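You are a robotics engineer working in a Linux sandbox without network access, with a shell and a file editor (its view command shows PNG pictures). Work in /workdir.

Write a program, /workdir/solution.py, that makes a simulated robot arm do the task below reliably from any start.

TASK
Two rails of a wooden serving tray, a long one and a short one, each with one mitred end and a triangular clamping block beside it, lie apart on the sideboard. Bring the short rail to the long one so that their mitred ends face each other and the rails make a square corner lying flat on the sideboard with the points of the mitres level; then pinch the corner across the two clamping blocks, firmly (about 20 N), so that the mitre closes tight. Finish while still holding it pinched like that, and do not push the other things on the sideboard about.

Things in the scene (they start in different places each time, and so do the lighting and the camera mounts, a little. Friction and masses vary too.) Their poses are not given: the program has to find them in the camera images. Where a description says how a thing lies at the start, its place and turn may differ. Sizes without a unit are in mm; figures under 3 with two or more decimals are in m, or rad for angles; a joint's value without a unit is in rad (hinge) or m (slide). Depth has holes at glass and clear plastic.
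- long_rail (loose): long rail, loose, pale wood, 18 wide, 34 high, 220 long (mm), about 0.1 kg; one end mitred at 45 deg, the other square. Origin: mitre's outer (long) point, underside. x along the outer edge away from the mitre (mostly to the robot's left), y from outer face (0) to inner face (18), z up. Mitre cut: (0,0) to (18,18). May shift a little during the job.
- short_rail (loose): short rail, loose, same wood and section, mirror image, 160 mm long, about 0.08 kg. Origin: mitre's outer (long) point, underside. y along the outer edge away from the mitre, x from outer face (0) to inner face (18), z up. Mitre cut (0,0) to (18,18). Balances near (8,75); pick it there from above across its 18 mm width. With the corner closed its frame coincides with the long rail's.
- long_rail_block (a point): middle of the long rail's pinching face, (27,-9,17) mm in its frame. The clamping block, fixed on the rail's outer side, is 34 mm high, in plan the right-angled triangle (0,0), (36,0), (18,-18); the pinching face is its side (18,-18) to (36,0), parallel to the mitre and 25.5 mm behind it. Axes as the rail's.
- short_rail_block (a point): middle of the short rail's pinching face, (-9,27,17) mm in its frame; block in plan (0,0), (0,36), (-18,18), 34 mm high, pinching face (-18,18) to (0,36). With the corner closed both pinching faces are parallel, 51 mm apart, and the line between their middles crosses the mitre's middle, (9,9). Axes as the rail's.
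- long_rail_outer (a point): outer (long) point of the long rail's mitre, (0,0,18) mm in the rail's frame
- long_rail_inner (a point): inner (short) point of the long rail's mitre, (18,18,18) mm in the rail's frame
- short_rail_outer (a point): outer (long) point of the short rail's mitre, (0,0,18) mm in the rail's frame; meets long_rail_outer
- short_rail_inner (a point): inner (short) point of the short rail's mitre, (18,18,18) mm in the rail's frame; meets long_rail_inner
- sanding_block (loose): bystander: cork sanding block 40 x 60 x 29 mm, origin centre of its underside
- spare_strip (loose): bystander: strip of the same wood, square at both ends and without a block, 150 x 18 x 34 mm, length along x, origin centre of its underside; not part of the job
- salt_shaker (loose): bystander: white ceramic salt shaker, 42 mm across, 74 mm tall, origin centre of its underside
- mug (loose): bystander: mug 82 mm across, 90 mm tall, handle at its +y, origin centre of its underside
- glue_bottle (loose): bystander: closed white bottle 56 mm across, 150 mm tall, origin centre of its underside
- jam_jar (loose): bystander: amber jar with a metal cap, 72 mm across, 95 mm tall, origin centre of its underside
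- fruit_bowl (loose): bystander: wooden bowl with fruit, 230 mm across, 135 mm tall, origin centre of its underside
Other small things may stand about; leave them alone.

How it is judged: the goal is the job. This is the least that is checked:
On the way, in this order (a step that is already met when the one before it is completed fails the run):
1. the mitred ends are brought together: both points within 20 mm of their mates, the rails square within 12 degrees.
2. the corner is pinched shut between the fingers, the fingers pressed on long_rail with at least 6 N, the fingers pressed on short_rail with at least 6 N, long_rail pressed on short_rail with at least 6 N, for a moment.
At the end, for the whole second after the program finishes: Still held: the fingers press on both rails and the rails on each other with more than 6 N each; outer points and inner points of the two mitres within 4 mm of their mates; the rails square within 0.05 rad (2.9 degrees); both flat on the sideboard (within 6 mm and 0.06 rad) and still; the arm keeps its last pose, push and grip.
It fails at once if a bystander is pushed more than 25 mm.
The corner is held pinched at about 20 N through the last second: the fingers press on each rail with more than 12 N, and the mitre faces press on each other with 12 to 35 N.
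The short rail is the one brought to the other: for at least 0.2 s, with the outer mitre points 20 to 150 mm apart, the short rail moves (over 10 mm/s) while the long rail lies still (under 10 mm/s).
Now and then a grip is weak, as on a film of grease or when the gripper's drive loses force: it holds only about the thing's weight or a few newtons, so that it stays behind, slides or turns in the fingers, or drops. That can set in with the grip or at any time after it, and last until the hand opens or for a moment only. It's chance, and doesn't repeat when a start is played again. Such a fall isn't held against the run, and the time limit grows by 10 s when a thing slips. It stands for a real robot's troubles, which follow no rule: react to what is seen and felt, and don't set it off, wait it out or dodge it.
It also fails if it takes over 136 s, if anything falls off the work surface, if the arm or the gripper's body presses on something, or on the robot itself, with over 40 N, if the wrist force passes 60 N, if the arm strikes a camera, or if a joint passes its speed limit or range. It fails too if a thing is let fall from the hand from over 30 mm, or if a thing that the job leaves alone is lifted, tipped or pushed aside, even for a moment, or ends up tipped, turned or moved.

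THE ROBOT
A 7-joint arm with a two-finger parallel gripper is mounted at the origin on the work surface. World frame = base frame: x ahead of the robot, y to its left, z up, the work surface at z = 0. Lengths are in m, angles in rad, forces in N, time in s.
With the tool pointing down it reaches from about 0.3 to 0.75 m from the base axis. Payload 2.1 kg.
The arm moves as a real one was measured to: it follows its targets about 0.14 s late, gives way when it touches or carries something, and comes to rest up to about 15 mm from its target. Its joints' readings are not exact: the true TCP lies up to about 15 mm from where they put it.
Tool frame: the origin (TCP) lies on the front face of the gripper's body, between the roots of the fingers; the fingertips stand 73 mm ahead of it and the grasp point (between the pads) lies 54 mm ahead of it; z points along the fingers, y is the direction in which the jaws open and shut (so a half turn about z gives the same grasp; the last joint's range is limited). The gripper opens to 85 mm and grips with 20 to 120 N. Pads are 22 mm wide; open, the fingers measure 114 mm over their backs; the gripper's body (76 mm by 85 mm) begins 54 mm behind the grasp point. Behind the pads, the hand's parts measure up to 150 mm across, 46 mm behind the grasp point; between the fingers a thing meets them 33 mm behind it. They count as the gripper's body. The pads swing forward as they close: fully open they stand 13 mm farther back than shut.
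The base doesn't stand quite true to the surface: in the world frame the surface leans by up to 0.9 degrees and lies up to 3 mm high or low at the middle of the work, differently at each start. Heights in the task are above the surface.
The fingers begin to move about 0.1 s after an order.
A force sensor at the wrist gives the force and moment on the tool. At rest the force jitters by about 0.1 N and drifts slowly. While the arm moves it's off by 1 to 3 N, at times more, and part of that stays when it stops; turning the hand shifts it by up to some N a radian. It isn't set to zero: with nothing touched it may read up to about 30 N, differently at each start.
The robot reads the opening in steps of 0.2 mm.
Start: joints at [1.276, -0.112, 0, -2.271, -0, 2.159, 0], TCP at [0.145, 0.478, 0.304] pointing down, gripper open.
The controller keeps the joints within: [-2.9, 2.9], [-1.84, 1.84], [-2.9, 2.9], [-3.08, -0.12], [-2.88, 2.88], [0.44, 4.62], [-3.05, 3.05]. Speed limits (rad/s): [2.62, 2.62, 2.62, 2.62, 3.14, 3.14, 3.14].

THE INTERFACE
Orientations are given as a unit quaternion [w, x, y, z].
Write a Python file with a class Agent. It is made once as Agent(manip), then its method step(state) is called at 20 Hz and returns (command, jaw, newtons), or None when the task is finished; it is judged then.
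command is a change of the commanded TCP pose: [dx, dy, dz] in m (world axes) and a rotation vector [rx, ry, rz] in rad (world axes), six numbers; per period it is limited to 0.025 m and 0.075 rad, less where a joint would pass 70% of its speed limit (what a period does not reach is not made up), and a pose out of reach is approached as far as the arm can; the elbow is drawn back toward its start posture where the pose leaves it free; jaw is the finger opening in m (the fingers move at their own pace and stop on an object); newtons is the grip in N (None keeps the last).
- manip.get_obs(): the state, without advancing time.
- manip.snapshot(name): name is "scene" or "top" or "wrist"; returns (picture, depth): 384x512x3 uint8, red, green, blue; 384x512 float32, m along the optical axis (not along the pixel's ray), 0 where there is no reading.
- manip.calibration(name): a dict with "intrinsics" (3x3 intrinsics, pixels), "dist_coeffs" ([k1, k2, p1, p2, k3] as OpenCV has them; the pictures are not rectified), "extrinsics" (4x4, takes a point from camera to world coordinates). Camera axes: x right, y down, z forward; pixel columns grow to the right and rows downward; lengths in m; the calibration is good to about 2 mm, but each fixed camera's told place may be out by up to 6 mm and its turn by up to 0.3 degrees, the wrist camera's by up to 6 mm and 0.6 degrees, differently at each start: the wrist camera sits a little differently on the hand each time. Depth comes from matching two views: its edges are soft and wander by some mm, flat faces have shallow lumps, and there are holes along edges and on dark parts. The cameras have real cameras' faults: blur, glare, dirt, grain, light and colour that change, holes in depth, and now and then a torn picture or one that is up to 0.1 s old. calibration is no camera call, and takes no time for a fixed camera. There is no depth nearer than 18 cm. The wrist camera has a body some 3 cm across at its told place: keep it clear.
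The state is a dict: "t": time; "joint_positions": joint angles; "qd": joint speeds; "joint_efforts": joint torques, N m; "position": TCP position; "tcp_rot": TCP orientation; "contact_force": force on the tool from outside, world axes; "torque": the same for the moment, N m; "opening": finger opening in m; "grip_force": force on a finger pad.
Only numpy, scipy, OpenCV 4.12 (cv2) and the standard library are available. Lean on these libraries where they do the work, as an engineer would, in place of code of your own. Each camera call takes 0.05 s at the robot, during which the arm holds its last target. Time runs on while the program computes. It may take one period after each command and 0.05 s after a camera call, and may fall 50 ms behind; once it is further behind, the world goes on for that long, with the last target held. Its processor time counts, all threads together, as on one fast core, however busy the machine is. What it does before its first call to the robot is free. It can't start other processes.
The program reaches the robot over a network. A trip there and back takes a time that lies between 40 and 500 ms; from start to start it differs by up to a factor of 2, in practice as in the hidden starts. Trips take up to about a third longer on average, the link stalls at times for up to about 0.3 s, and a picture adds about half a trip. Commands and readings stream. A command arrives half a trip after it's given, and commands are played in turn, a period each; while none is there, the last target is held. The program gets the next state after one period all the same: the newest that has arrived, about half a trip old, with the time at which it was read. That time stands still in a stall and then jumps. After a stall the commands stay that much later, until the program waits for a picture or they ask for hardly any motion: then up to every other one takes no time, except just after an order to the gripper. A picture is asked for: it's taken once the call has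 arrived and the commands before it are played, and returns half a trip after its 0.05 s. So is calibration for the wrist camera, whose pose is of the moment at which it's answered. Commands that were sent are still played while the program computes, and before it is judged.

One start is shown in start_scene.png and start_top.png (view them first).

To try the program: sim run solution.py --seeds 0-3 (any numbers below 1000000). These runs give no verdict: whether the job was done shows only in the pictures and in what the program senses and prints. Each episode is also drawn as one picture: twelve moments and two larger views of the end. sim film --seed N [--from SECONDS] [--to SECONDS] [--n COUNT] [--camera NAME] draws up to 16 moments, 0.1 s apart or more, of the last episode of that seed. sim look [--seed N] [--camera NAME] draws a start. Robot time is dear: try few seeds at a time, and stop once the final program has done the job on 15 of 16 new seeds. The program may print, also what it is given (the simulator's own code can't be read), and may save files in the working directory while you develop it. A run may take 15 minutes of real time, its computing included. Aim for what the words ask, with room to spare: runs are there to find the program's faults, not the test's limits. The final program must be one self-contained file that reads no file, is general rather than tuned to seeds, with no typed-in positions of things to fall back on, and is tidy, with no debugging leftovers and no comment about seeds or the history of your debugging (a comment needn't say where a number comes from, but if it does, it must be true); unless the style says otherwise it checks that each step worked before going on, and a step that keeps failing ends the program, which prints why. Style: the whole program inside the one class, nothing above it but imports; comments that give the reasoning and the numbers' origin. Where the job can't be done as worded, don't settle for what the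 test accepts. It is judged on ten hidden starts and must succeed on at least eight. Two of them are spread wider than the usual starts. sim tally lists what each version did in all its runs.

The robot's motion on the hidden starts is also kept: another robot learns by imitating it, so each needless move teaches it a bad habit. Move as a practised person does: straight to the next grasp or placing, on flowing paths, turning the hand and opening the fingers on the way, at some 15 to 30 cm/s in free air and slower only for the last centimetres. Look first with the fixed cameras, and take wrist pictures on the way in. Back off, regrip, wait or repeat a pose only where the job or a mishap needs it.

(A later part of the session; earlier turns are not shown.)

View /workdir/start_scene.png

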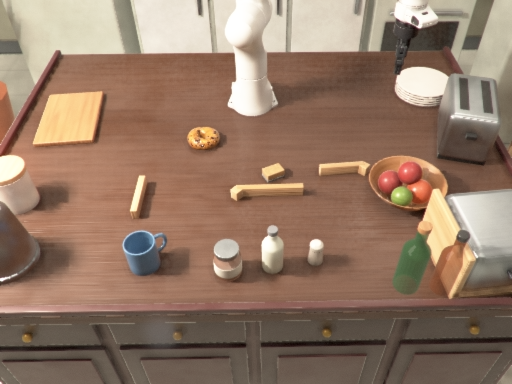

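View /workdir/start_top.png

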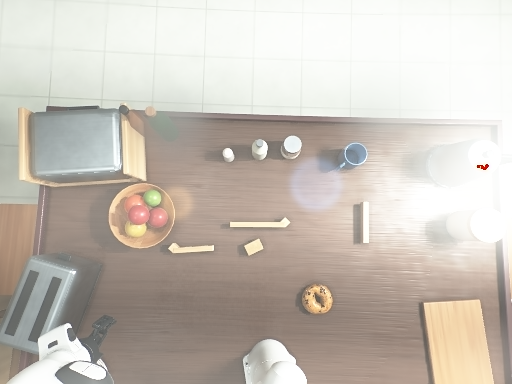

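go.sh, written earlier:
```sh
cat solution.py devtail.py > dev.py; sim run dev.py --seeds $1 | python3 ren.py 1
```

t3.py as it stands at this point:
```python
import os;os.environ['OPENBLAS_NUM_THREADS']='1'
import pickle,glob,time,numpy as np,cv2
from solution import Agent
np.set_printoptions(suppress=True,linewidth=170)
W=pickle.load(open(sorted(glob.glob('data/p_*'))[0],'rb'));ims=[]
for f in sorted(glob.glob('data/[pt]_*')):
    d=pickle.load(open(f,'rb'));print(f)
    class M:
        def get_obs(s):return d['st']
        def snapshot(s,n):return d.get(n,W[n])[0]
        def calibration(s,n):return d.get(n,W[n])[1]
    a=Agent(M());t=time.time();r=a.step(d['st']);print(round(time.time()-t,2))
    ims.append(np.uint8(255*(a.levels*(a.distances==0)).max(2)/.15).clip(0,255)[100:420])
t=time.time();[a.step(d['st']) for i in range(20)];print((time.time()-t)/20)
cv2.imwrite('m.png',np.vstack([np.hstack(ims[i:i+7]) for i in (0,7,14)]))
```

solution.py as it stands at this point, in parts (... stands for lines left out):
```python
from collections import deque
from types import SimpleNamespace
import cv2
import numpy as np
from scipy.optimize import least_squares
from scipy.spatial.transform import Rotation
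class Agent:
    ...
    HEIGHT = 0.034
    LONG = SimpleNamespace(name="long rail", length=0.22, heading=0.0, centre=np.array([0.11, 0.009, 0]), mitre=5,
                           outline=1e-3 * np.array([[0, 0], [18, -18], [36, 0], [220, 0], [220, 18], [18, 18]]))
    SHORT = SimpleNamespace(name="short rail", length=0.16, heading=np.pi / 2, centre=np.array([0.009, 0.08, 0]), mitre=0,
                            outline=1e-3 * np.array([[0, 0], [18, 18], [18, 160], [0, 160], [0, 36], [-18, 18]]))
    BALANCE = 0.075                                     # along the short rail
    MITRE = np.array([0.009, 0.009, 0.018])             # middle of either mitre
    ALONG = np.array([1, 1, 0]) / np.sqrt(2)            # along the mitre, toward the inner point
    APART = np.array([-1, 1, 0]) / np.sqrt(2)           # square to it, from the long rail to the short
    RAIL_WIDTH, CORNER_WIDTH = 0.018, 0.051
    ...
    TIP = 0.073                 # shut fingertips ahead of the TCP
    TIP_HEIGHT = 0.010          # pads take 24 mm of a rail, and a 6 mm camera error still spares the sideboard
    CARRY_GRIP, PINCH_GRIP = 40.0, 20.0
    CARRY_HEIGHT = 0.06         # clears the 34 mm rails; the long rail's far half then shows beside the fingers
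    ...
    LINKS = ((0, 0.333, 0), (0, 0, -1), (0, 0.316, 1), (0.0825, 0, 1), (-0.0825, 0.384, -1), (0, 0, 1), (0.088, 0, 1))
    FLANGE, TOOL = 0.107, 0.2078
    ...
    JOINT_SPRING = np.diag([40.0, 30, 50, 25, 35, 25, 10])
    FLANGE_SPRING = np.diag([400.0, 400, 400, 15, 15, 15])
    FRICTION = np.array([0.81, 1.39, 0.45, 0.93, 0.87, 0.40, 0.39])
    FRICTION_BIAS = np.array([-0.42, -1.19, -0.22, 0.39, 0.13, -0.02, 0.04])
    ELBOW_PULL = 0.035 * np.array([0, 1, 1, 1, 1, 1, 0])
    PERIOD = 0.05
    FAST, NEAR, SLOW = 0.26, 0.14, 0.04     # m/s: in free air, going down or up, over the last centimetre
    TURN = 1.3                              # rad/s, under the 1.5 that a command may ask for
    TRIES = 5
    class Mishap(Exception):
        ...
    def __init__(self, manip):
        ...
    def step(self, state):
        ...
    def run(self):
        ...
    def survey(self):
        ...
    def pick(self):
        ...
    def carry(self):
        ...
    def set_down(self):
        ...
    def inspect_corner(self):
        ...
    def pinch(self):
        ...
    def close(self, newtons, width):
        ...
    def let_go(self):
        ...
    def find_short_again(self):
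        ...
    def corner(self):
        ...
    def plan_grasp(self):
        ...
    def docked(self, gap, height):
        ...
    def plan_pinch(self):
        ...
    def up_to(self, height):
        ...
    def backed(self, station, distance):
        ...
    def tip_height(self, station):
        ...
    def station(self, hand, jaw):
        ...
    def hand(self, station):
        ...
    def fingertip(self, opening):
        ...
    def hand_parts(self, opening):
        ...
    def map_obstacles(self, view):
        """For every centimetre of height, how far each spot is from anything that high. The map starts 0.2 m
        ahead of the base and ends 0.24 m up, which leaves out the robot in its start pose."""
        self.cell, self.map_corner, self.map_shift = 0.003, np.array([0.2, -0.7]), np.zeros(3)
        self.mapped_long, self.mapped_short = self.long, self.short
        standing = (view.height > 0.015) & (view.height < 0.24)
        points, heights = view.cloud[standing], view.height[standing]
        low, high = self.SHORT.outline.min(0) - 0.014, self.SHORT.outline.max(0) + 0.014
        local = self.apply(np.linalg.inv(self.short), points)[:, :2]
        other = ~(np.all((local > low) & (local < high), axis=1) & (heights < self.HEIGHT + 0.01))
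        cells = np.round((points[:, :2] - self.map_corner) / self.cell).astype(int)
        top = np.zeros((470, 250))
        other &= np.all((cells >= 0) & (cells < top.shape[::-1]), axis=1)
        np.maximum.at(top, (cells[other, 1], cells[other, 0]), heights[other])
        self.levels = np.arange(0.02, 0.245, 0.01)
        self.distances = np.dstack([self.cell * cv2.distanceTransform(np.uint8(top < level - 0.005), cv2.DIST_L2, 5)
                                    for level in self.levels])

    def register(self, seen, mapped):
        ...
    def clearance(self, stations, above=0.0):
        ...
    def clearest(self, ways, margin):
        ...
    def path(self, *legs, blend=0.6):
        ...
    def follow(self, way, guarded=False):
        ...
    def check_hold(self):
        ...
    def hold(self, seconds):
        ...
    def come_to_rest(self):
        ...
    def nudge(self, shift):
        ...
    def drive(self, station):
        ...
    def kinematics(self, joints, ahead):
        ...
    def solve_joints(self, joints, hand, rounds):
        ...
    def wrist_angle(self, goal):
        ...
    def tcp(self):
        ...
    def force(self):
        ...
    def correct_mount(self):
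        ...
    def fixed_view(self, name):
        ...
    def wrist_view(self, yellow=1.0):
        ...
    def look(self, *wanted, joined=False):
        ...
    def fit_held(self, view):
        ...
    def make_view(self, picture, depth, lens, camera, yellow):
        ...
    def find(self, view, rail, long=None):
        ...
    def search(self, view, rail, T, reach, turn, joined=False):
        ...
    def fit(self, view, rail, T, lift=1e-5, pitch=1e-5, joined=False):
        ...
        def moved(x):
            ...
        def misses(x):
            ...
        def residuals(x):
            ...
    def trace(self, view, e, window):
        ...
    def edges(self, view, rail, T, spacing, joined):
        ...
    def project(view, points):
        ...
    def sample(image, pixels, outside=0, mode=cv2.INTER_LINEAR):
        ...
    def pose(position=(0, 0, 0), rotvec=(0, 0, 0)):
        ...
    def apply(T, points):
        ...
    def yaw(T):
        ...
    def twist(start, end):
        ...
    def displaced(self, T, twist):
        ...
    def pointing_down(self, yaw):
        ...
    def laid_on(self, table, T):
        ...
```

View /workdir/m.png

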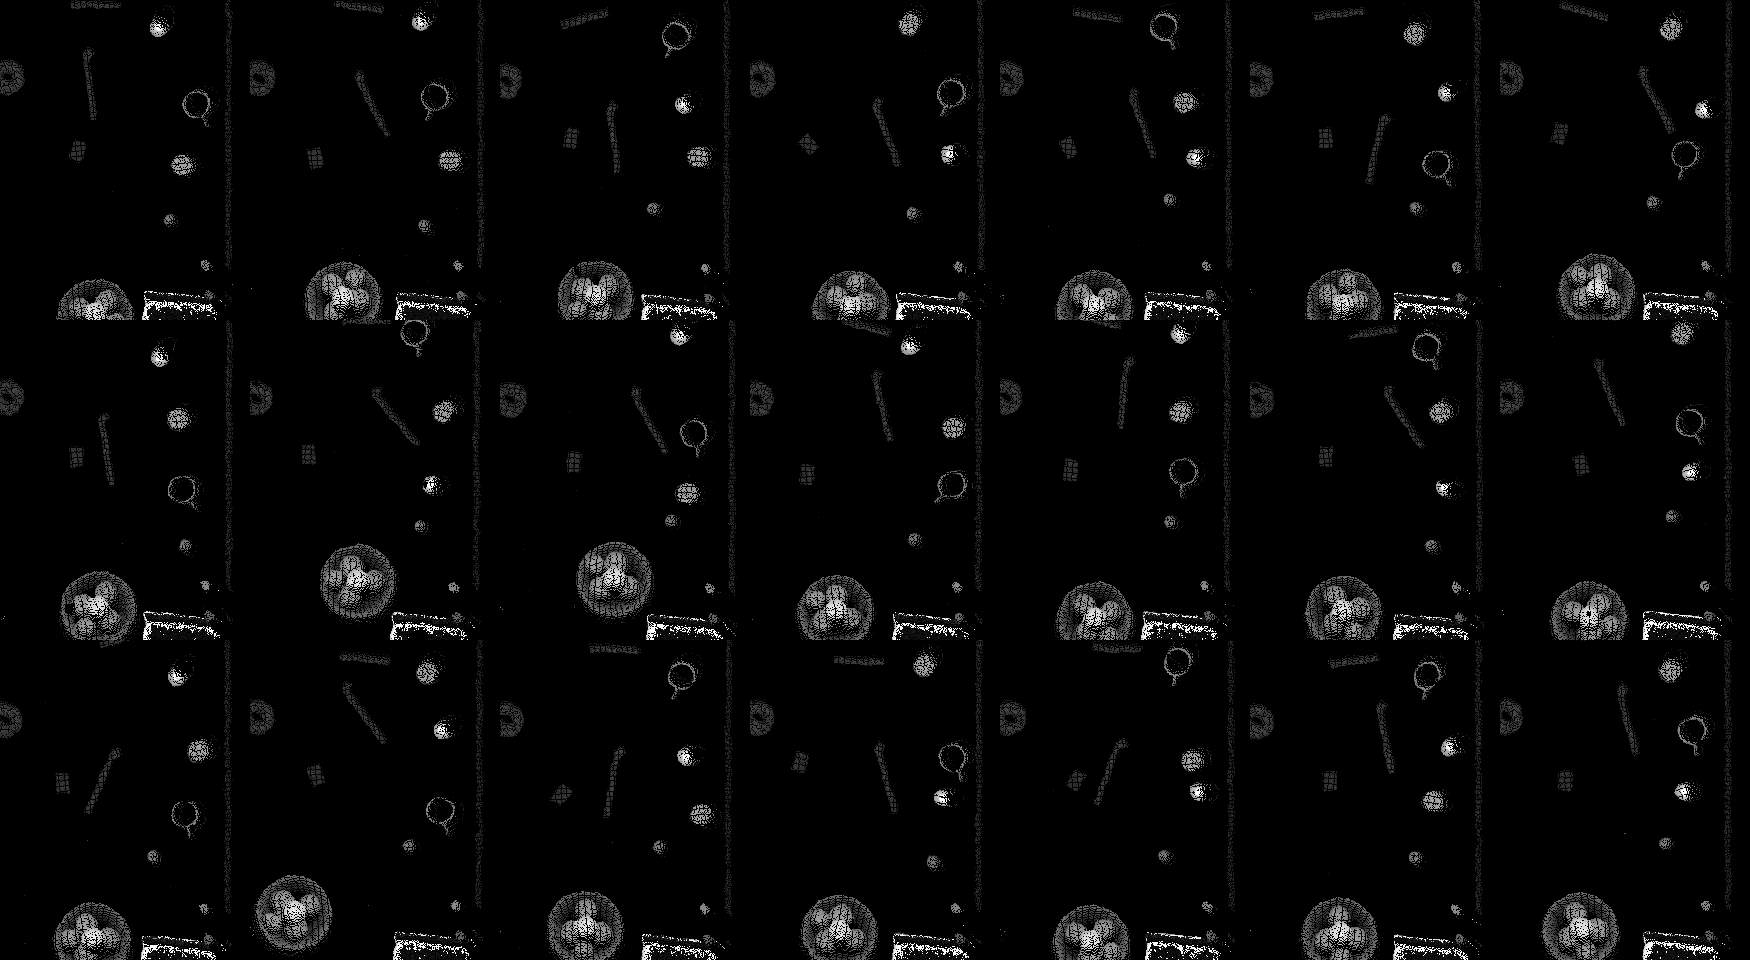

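```bash
cd /workdir; python3 - <<'E'
s=open('solution.py').read()
s=s.replace("""        standing = (view.height > 0.015) & (view.height < 0.24)
""","""        height = np.nan_to_num(view.height)
        # Lone wild readings disagree with their neighbours.
        standing = (height > 0.015) & (height < 0.24) & (abs(height - cv2.medianBlur(height, 3)) < 0.008)
""")
open('solution.py','w').write(s)
s=open('t3.py').read()
s=s.replace("np.uint8(255*(a.levels*(a.distances==0)).max(2)/.15).clip(0,255)[100:420]","cv2.dilate(np.uint8((255*(a.levels*(a.distances==0)).max(2)/.15).clip(0,255)[130:450]),np.ones((2,2)))")
open('t3.py','w').write(s)
E
python3 t3.py | grep -E "way|grasp" | paste - -
```

View /workdir/m.png

```text
DBG grasp room 45.7 (straight 45.7) [ 0.53   0.344  0.015  2.61   0.    -0.015  0.042]	DBG way 0 [-42.7]
DBG grasp room 3.0 (straight 0.0) [ 0.466  0.35   0.018 -2.905  0.107  0.02   0.043]	DBG way 3 [5.8 5.8 5.7 5.7]
DBG grasp room 13.4 (straight 0.0) [ 0.519  0.337  0.018 -2.678  0.272  0.149  0.037]	DBG way 0 [-32.4]
DBG grasp room 49.1 (straight 49.1) [ 0.564  0.161  0.013 -2.648  0.01   0.001  0.042]	DBG way 0 [-70.1]
DBG grasp room 64.7 (straight 64.7) [ 0.335  0.341  0.01  -1.186  0.013  0.002  0.042]	DBG way 3 [15.5 10.5  4.1  3.2]
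DBG grasp room 77.4 (straight 77.4) [ 0.464  0.292  0.011 -1.528 -0.001  0.01   0.042]	DBG way 3 [14.6 14.3 14.1 14. ]
DBG grasp room 25.3 (straight 25.3) [ 0.571  0.312  0.016 -1.87  -0.     0.01   0.042]	DBG way 0 [-21.]
DBG grasp room 38.3 (straight 38.3) [ 0.594  0.229  0.013  2.312  0.011 -0.01   0.042]	DBG way 0 [-2.1]
DBG grasp room 12.0 (straight 0.0) [ 0.366  0.394  0.01   1.206 -0.113 -0.282  0.045]	DBG way 0 [-34.2]
DBG grasp room 12.0 (straight 0.0) [ 0.394  0.409  0.02   1.315 -0.089 -0.365  0.038]	DBG way 3 [11.5  9.7  9.7  5.8]
DBG grasp room 9.6 (straight 0.0) [ 0.473  0.331  0.017 -2.982  0.388  0.061  0.046]	DBG way 3 [11.1  9.6  6.1  2.9]
DBG grasp room 83.7 (straight 83.7) [ 0.579  0.208  0.012 -2.808 -0.01   0.003  0.042]	DBG way 0 [-78.]
DBG grasp room 58.2 (straight 58.2) [ 0.441  0.133  0.003 -0.842  0.006 -0.012  0.042]	DBG way 0 [-75.2]
DBG grasp room 109.1 (straight 109.1) [ 0.494  0.227  0.017 -0.693 -0.014 -0.007  0.042]	DBG way 1 [11.   6.4  6.4  6.4]
DBG grasp room 46.8 (straight 46.8) [ 0.511  0.193  0.007 -3.074  0.014 -0.007  0.042]	DBG way 0 [-61.3]
DBG grasp room 58.1 (straight 58.1) [ 0.549  0.352  0.013 -1.652  0.003 -0.009  0.042]	DBG way 3 [12.1 11.8 11.2 10.1]
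DBG grasp room 74.8 (straight 74.8) [ 0.532  0.239  0.014 -1.249  0.003 -0.008  0.042]	DBG way 0 [-44.5]
DBG grasp room 105.3 (straight 105.3) [ 0.391  0.109  0.008  1.291 -0.015  0.002  0.042]	DBG way 0 [-106.5]
DBG grasp room 73.4 (straight 73.4) [ 0.439  0.188  0.012 -0.366  0.007 -0.018  0.042]	DBG way 0 [-24.2]
DBG grasp room 8.4 (straight 0.0) [ 0.629  0.221  0.017 -1.651  0.003 -0.006  0.034]	DBG way 0 [-15.7]
DBG grasp room 21.9 (straight 21.9) [ 0.588  0.2    0.013  1.104 -0.002  0.013  0.042]	DBG way 0 [-31.9]
DBG grasp room 87.0 (straight 87.0) [ 0.535  0.209  0.012  2.461  0.007 -0.011  0.042]	DBG way 0 [-85.8]
```

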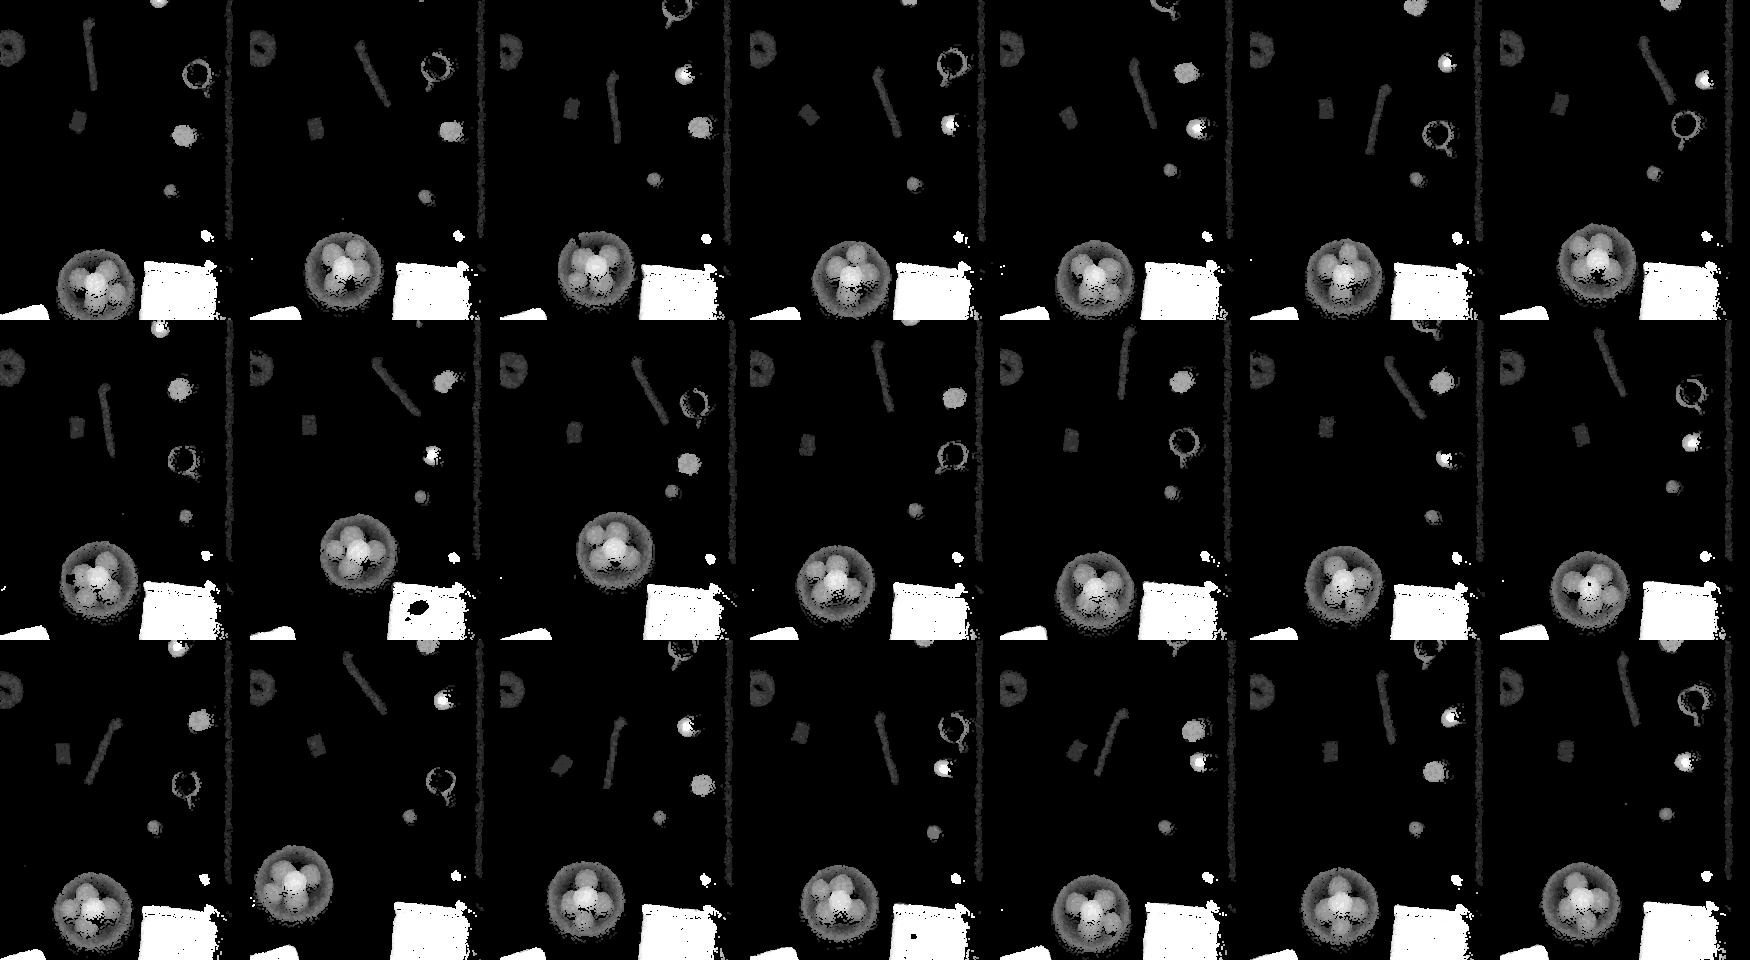

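```bash
cd /workdir; python3 - <<'E'
s=open('solution.py').read()
i=s.index("        points, heights = view.cloud[standing]");j=s.index("        self.levels =")
s=s[:i]+'''        cells = np.round((view.cloud[standing][:, :2] - self.map_corner) / self.cell).astype(int)
        top = np.zeros((470, 250))
        inside = np.all((cells >= 0) & (cells < top.shape[::-1]), axis=1)
        np.maximum.at(top, (cells[inside, 1], cells[inside, 0]), height[standing][inside])
        # The short rail, with the 12 mm skirt that soft depth gives it, is no obstacle; nor are specks.
        outline = self.apply(self.short, np.c_[self.SHORT.outline, np.zeros(6)])[:, :2]
        rail = cv2.fillPoly(np.zeros(top.shape, np.uint8), [np.int32(np.round((outline - self.map_corner) / self.cell))], 1)
        top[(cv2.dilate(rail, np.ones((9, 9))) > 0) & (top < self.HEIGHT + 0.01)] = 0
        top[cv2.boxFilter(np.float32(top > 0), -1, (5, 5), normalize=False) < 5] = 0
'''+s[j:]
s=s.replace("(height < 0.24) &","(height < 0.22) &").replace("ends 0.24 m up","ends 0.22 m up").replace("np.arange(0.02, 0.245, 0.01)","np.arange(0.02, 0.225, 0.01)")
open('solution.py','w').write(s)
E
python3 t3.py | grep -E "way|grasp" | paste - -; bash go.sh 4-5
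```

```text
DBG grasp room 45.7 (straight 45.7) [ 0.53   0.344  0.015  2.61   0.    -0.015  0.042]	DBG way 0 [-42.7]
DBG grasp room 12.1 (straight 0.0) [ 0.454  0.349  0.022 -2.904  0.379  0.085  0.038]	DBG way 0 [-34.4]
DBG grasp room 13.4 (straight 0.0) [ 0.519  0.337  0.018 -2.678  0.272  0.149  0.037]	DBG way 0 [-32.4]
DBG grasp room 49.1 (straight 49.1) [ 0.564  0.161  0.013 -2.648  0.01   0.001  0.042]	DBG way 0 [-70.1]
DBG grasp room 64.7 (straight 64.7) [ 0.335  0.341  0.01  -1.186  0.013  0.002  0.042]	DBG way 0 [-72.8]
DBG grasp room 77.4 (straight 77.4) [ 0.464  0.292  0.011 -1.528 -0.001  0.01   0.042]	DBG way 0 [-60.7]
DBG grasp room 25.3 (straight 25.3) [ 0.571  0.312  0.016 -1.87  -0.     0.01   0.042]	DBG way 0 [-21.]
DBG grasp room 88.5 (straight 88.5) [ 0.594  0.229  0.013  2.312  0.011 -0.01   0.042]	DBG way 0 [-52.]
DBG grasp room 12.0 (straight 0.0) [ 0.366  0.394  0.01   1.206 -0.113 -0.282  0.045]	DBG way 0 [-34.2]
DBG grasp room 12.4 (straight 0.0) [ 0.391  0.397  0.02   1.315 -0.089 -0.365  0.038]	DBG way 0 [-39.5]
DBG grasp room 9.6 (straight 0.0) [ 0.473  0.331  0.017 -2.982  0.388  0.061  0.046]	DBG way 0 [-34.1]
DBG grasp room 83.7 (straight 83.7) [ 0.579  0.208  0.012 -2.808 -0.01   0.003  0.042]	DBG way 0 [-78.]
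DBG grasp room 58.2 (straight 58.2) [ 0.441  0.133  0.003 -0.842  0.006 -0.012  0.042]	DBG way 0 [-75.2]
DBG grasp room 109.1 (straight 109.1) [ 0.494  0.227  0.017 -0.693 -0.014 -0.007  0.042]	DBG way 0 [-73.1]
DBG grasp room 46.8 (straight 46.8) [ 0.511  0.193  0.007 -3.074  0.014 -0.007  0.042]	DBG way 0 [-61.3]
DBG grasp room 58.1 (straight 58.1) [ 0.549  0.352  0.013 -1.652  0.003 -0.009  0.042]	DBG way 0 [-3.1]
DBG grasp room 74.8 (straight 74.8) [ 0.532  0.239  0.014 -1.249  0.003 -0.008  0.042]	DBG way 0 [-44.5]
DBG grasp room 105.3 (straight 105.3) [ 0.391  0.109  0.008  1.291 -0.015  0.002  0.042]	DBG way 0 [-106.5]
DBG grasp room 73.4 (straight 73.4) [ 0.439  0.188  0.012 -0.366  0.007 -0.018  0.042]	DBG way 0 [-80.9]
DBG grasp room 8.4 (straight 0.0) [ 0.629  0.221  0.017 -1.651  0.003 -0.006  0.034]	DBG way 0 [-15.7]
DBG grasp room 39.5 (straight 39.5) [ 0.588  0.2    0.013  1.104 -0.002  0.013  0.042]	DBG way 0 [-47.8]
DBG grasp room 87.0 (straight 87.0) [ 0.535  0.209  0.012  2.461  0.007 -0.011  0.042]	DBG way 0 [-85.8]
seed 4: ran (21.93 s, 0.61 s of it while the program computed)
  peaks (forces smoothed over 0.04 s; joint_speed as a share of its limit): {'wrist_N': 4.39, 'joint_speed': 0.54}
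  printed:
    1799215698.599
    DBG mount [ 1.9 -1.8  0. ] delay 0.53
    DBG find long rail [1.42 0.96 0.83 0.79 0.76 0.63]
    DBG find short rail [1.41 1.13 1.12 1.07 0.76 0.72]
    DBG grasp room 78.8 (straight 78.8) [ 4.640e-01  2.920e-01  1.100e-02 -1.529e+00 -1.000e-03  9.000e-03
      4.200e-02]
    DBG way 0 [-60.7]
    DBG look t=5.9 [array([1., 1., 1., 1., 1.], dtype=float32)]
    DBG grasp room 79.1 (straight 79.1) [ 0.462  0.297  0.013 -1.522  0.007  0.004  0.042]
    DBG way 2 [ 0.5  0.3 -9.7]
    DBG held sunk 0.2 pitch 0.023 shift [-0.0031  0.0003 -0.0013] yaw 0.0043
    DBG look t=11.7 [array([1.  , 1.  , 1.  , 0.24], dtype=float32), array([0.82, 1.  , 1.  ], dtype=float32)]
    DBG setdown -0.8 1.1 z -0.4 F [-0.5  0.   1. ]
    DBG pinch room 104.4 [ 0.611 -0.055  0.01  -0.532 -0.003 -0.004  0.072]
    DBG look t=16.6 [array([1., 1., 1., 1., 1.], dtype=float32), array([1., 1., 1., 1., 1.], dtype=float32)]
    Set down: step 0.4 mm, gap 0.3 mm, 0.1 degrees off square.
    DBG pinch room 104.9 [ 0.61  -0.054  0.009 -0.532 -0.004 -0.004  0.072]
    DBG pinch miss [ 0.5 -0.2 -1.3]
    DBG look t=20.4 [array([1.  , 1.  , 0.96], dtype=float32), array([0.96, 1.  , 1.  , 1.  ], dtype=float32)]
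    Pinched: step -0.2 mm, gap 0.9 mm, -0.1 degrees off square, 50.7 mm across, 21.4 N.
seed 5: ran (41.49 s, 3.08 s of it while the program computed)
  peaks (forces smoothed over 0.04 s; joint_speed as a share of its limit): {'wrist_N': 11.39, 'joint_speed': 0.34}
  printed:
    1799215698.589
    DBG mount [ 1.9 -4.   0. ] delay 0.45
    DBG find long rail [1.46 1.03 0.79 0.66 0.66 0.64]
    DBG find short rail [1.42 1.12 1.11 0.99 0.75 0.56]
    DBG grasp room 62.9 (straight 62.9) [ 0.335  0.341  0.01  -1.185  0.013  0.002  0.042]
    DBG way 0 [-71.1]
    DBG look t=4.8 [array([1., 1., 1., 1., 1., 1.], dtype=float32)]
    DBG grasp room 64.9 (straight 64.9) [ 0.332  0.349  0.015 -1.174  0.024 -0.006  0.042]
    DBG way 2 [ 3.6  4.3 -5.2]
    DBG held sunk 0.1 pitch 0.029 shift [-0.0021  0.     -0.0018] yaw -0.0044
    DBG look t=10.7 [array([1.  , 1.  , 0.06], dtype=float32), array([0.9, 1. , 1. ], dtype=float32)]
    DBG held sunk 0.4 pitch 0.026 shift [-0.002  -0.     -0.0012] yaw -0.0038
    DBG look t=11.2 [array([1.  , 1.  , 0.11], dtype=float32), array([0.96, 1.  , 1.  ], dtype=float32)]
    DBG held sunk -0.0 pitch 0.028 shift [-0.0021  0.     -0.0019] yaw -0.0043
    DBG look t=11.7 [array([1., 1., 0.], dtype=float32), array([0.96, 1.  , 1.  ], dtype=float32)]
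    11.7 s: the wrist camera does not show the long rail where it should be.
    DBG find short rail [1.03 0.62]
    DBG find short rail [1.17 1.15 1.02 0.98 0.9  0.89]
    DBG grasp room 0.0 (straight 0.0) [ 0.488 -0.363  0.005 -2.97   0.016 -0.01   0.042]
    DBG way 0 [-30.6]
    DBG look t=21.0 [array([0.17, 1.  , 1.  , 1.  ], dtype=float32)]
    DBG grasp room 0.0 (straight 0.0) [ 0.493 -0.351  0.006 -2.971  0.009 -0.012  0.042]
    DBG way 5 [3.1 0.9 1.  0.7 0.7 0.7 0.7 0.7 0.7 0.7 0.7 0.7 0.7 0.7]
    DBG held sunk 8.7 pitch 0.078 shift [-0.0024  0.0003  0.0035] yaw 0.0041
    DBG look t=27.4 [array([1.  , 1.  , 0.13], dtype=float32), array([1.  , 1.  , 0.93], dtype=float32)]
    DBG held sunk 7.3 pitch 0.056 shift [-0.0023  0.0001  0.0036] yaw 0.0004
    DBG look t=27.9 [array([1. , 1. , 0.2], dtype=float32), array([1.  , 1.  , 0.93], dtype=float32)]
    DBG held sunk 7.0 pitch 0.057 shift [-0.0025  0.0001  0.0033] yaw -0.0014
    DBG look t=28.4 [array([1., 1., 0.], dtype=float32), array([1., 1., 1.], dtype=float32)]
    28.4 s: the wrist camera does not show the long rail where it should be.
    DBG find short rail []
    DBG find short rail [0.94 0.93 0.91 0.86 0.84 0.84]
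    DBG find short rail [0.75 0.66 0.62 0.62 0.51 0.36]
    32.0 s: no camera shows the short rail standing on the sideboard.
    DBG find short rail []
    DBG find short rail [1.03 0.9  0.89 0.88 0.83 0.67]
    DBG find short rail [0.7  0.63 0.62 0.62 0.6  0.54]
    34.7 s: no camera shows the short rail standing on the sideboard.
    DBG find short rail []
    DBG find short rail [0.92 0.9  0.87 0.87 0.85 0.75]
    DBG find short rail [0.74 0.72 0.69 0.63 0.61 0.55]
    37.6 s: no camera shows the short rail standing on the sideboard.
    Stopped: the corner is not pinched after 5 tries.
seed 4 drawn, picture: /workdir/pics/film_26_4.png
seed 5 drawn, picture: /workdir/pics/film_26_5.png
2 run
```

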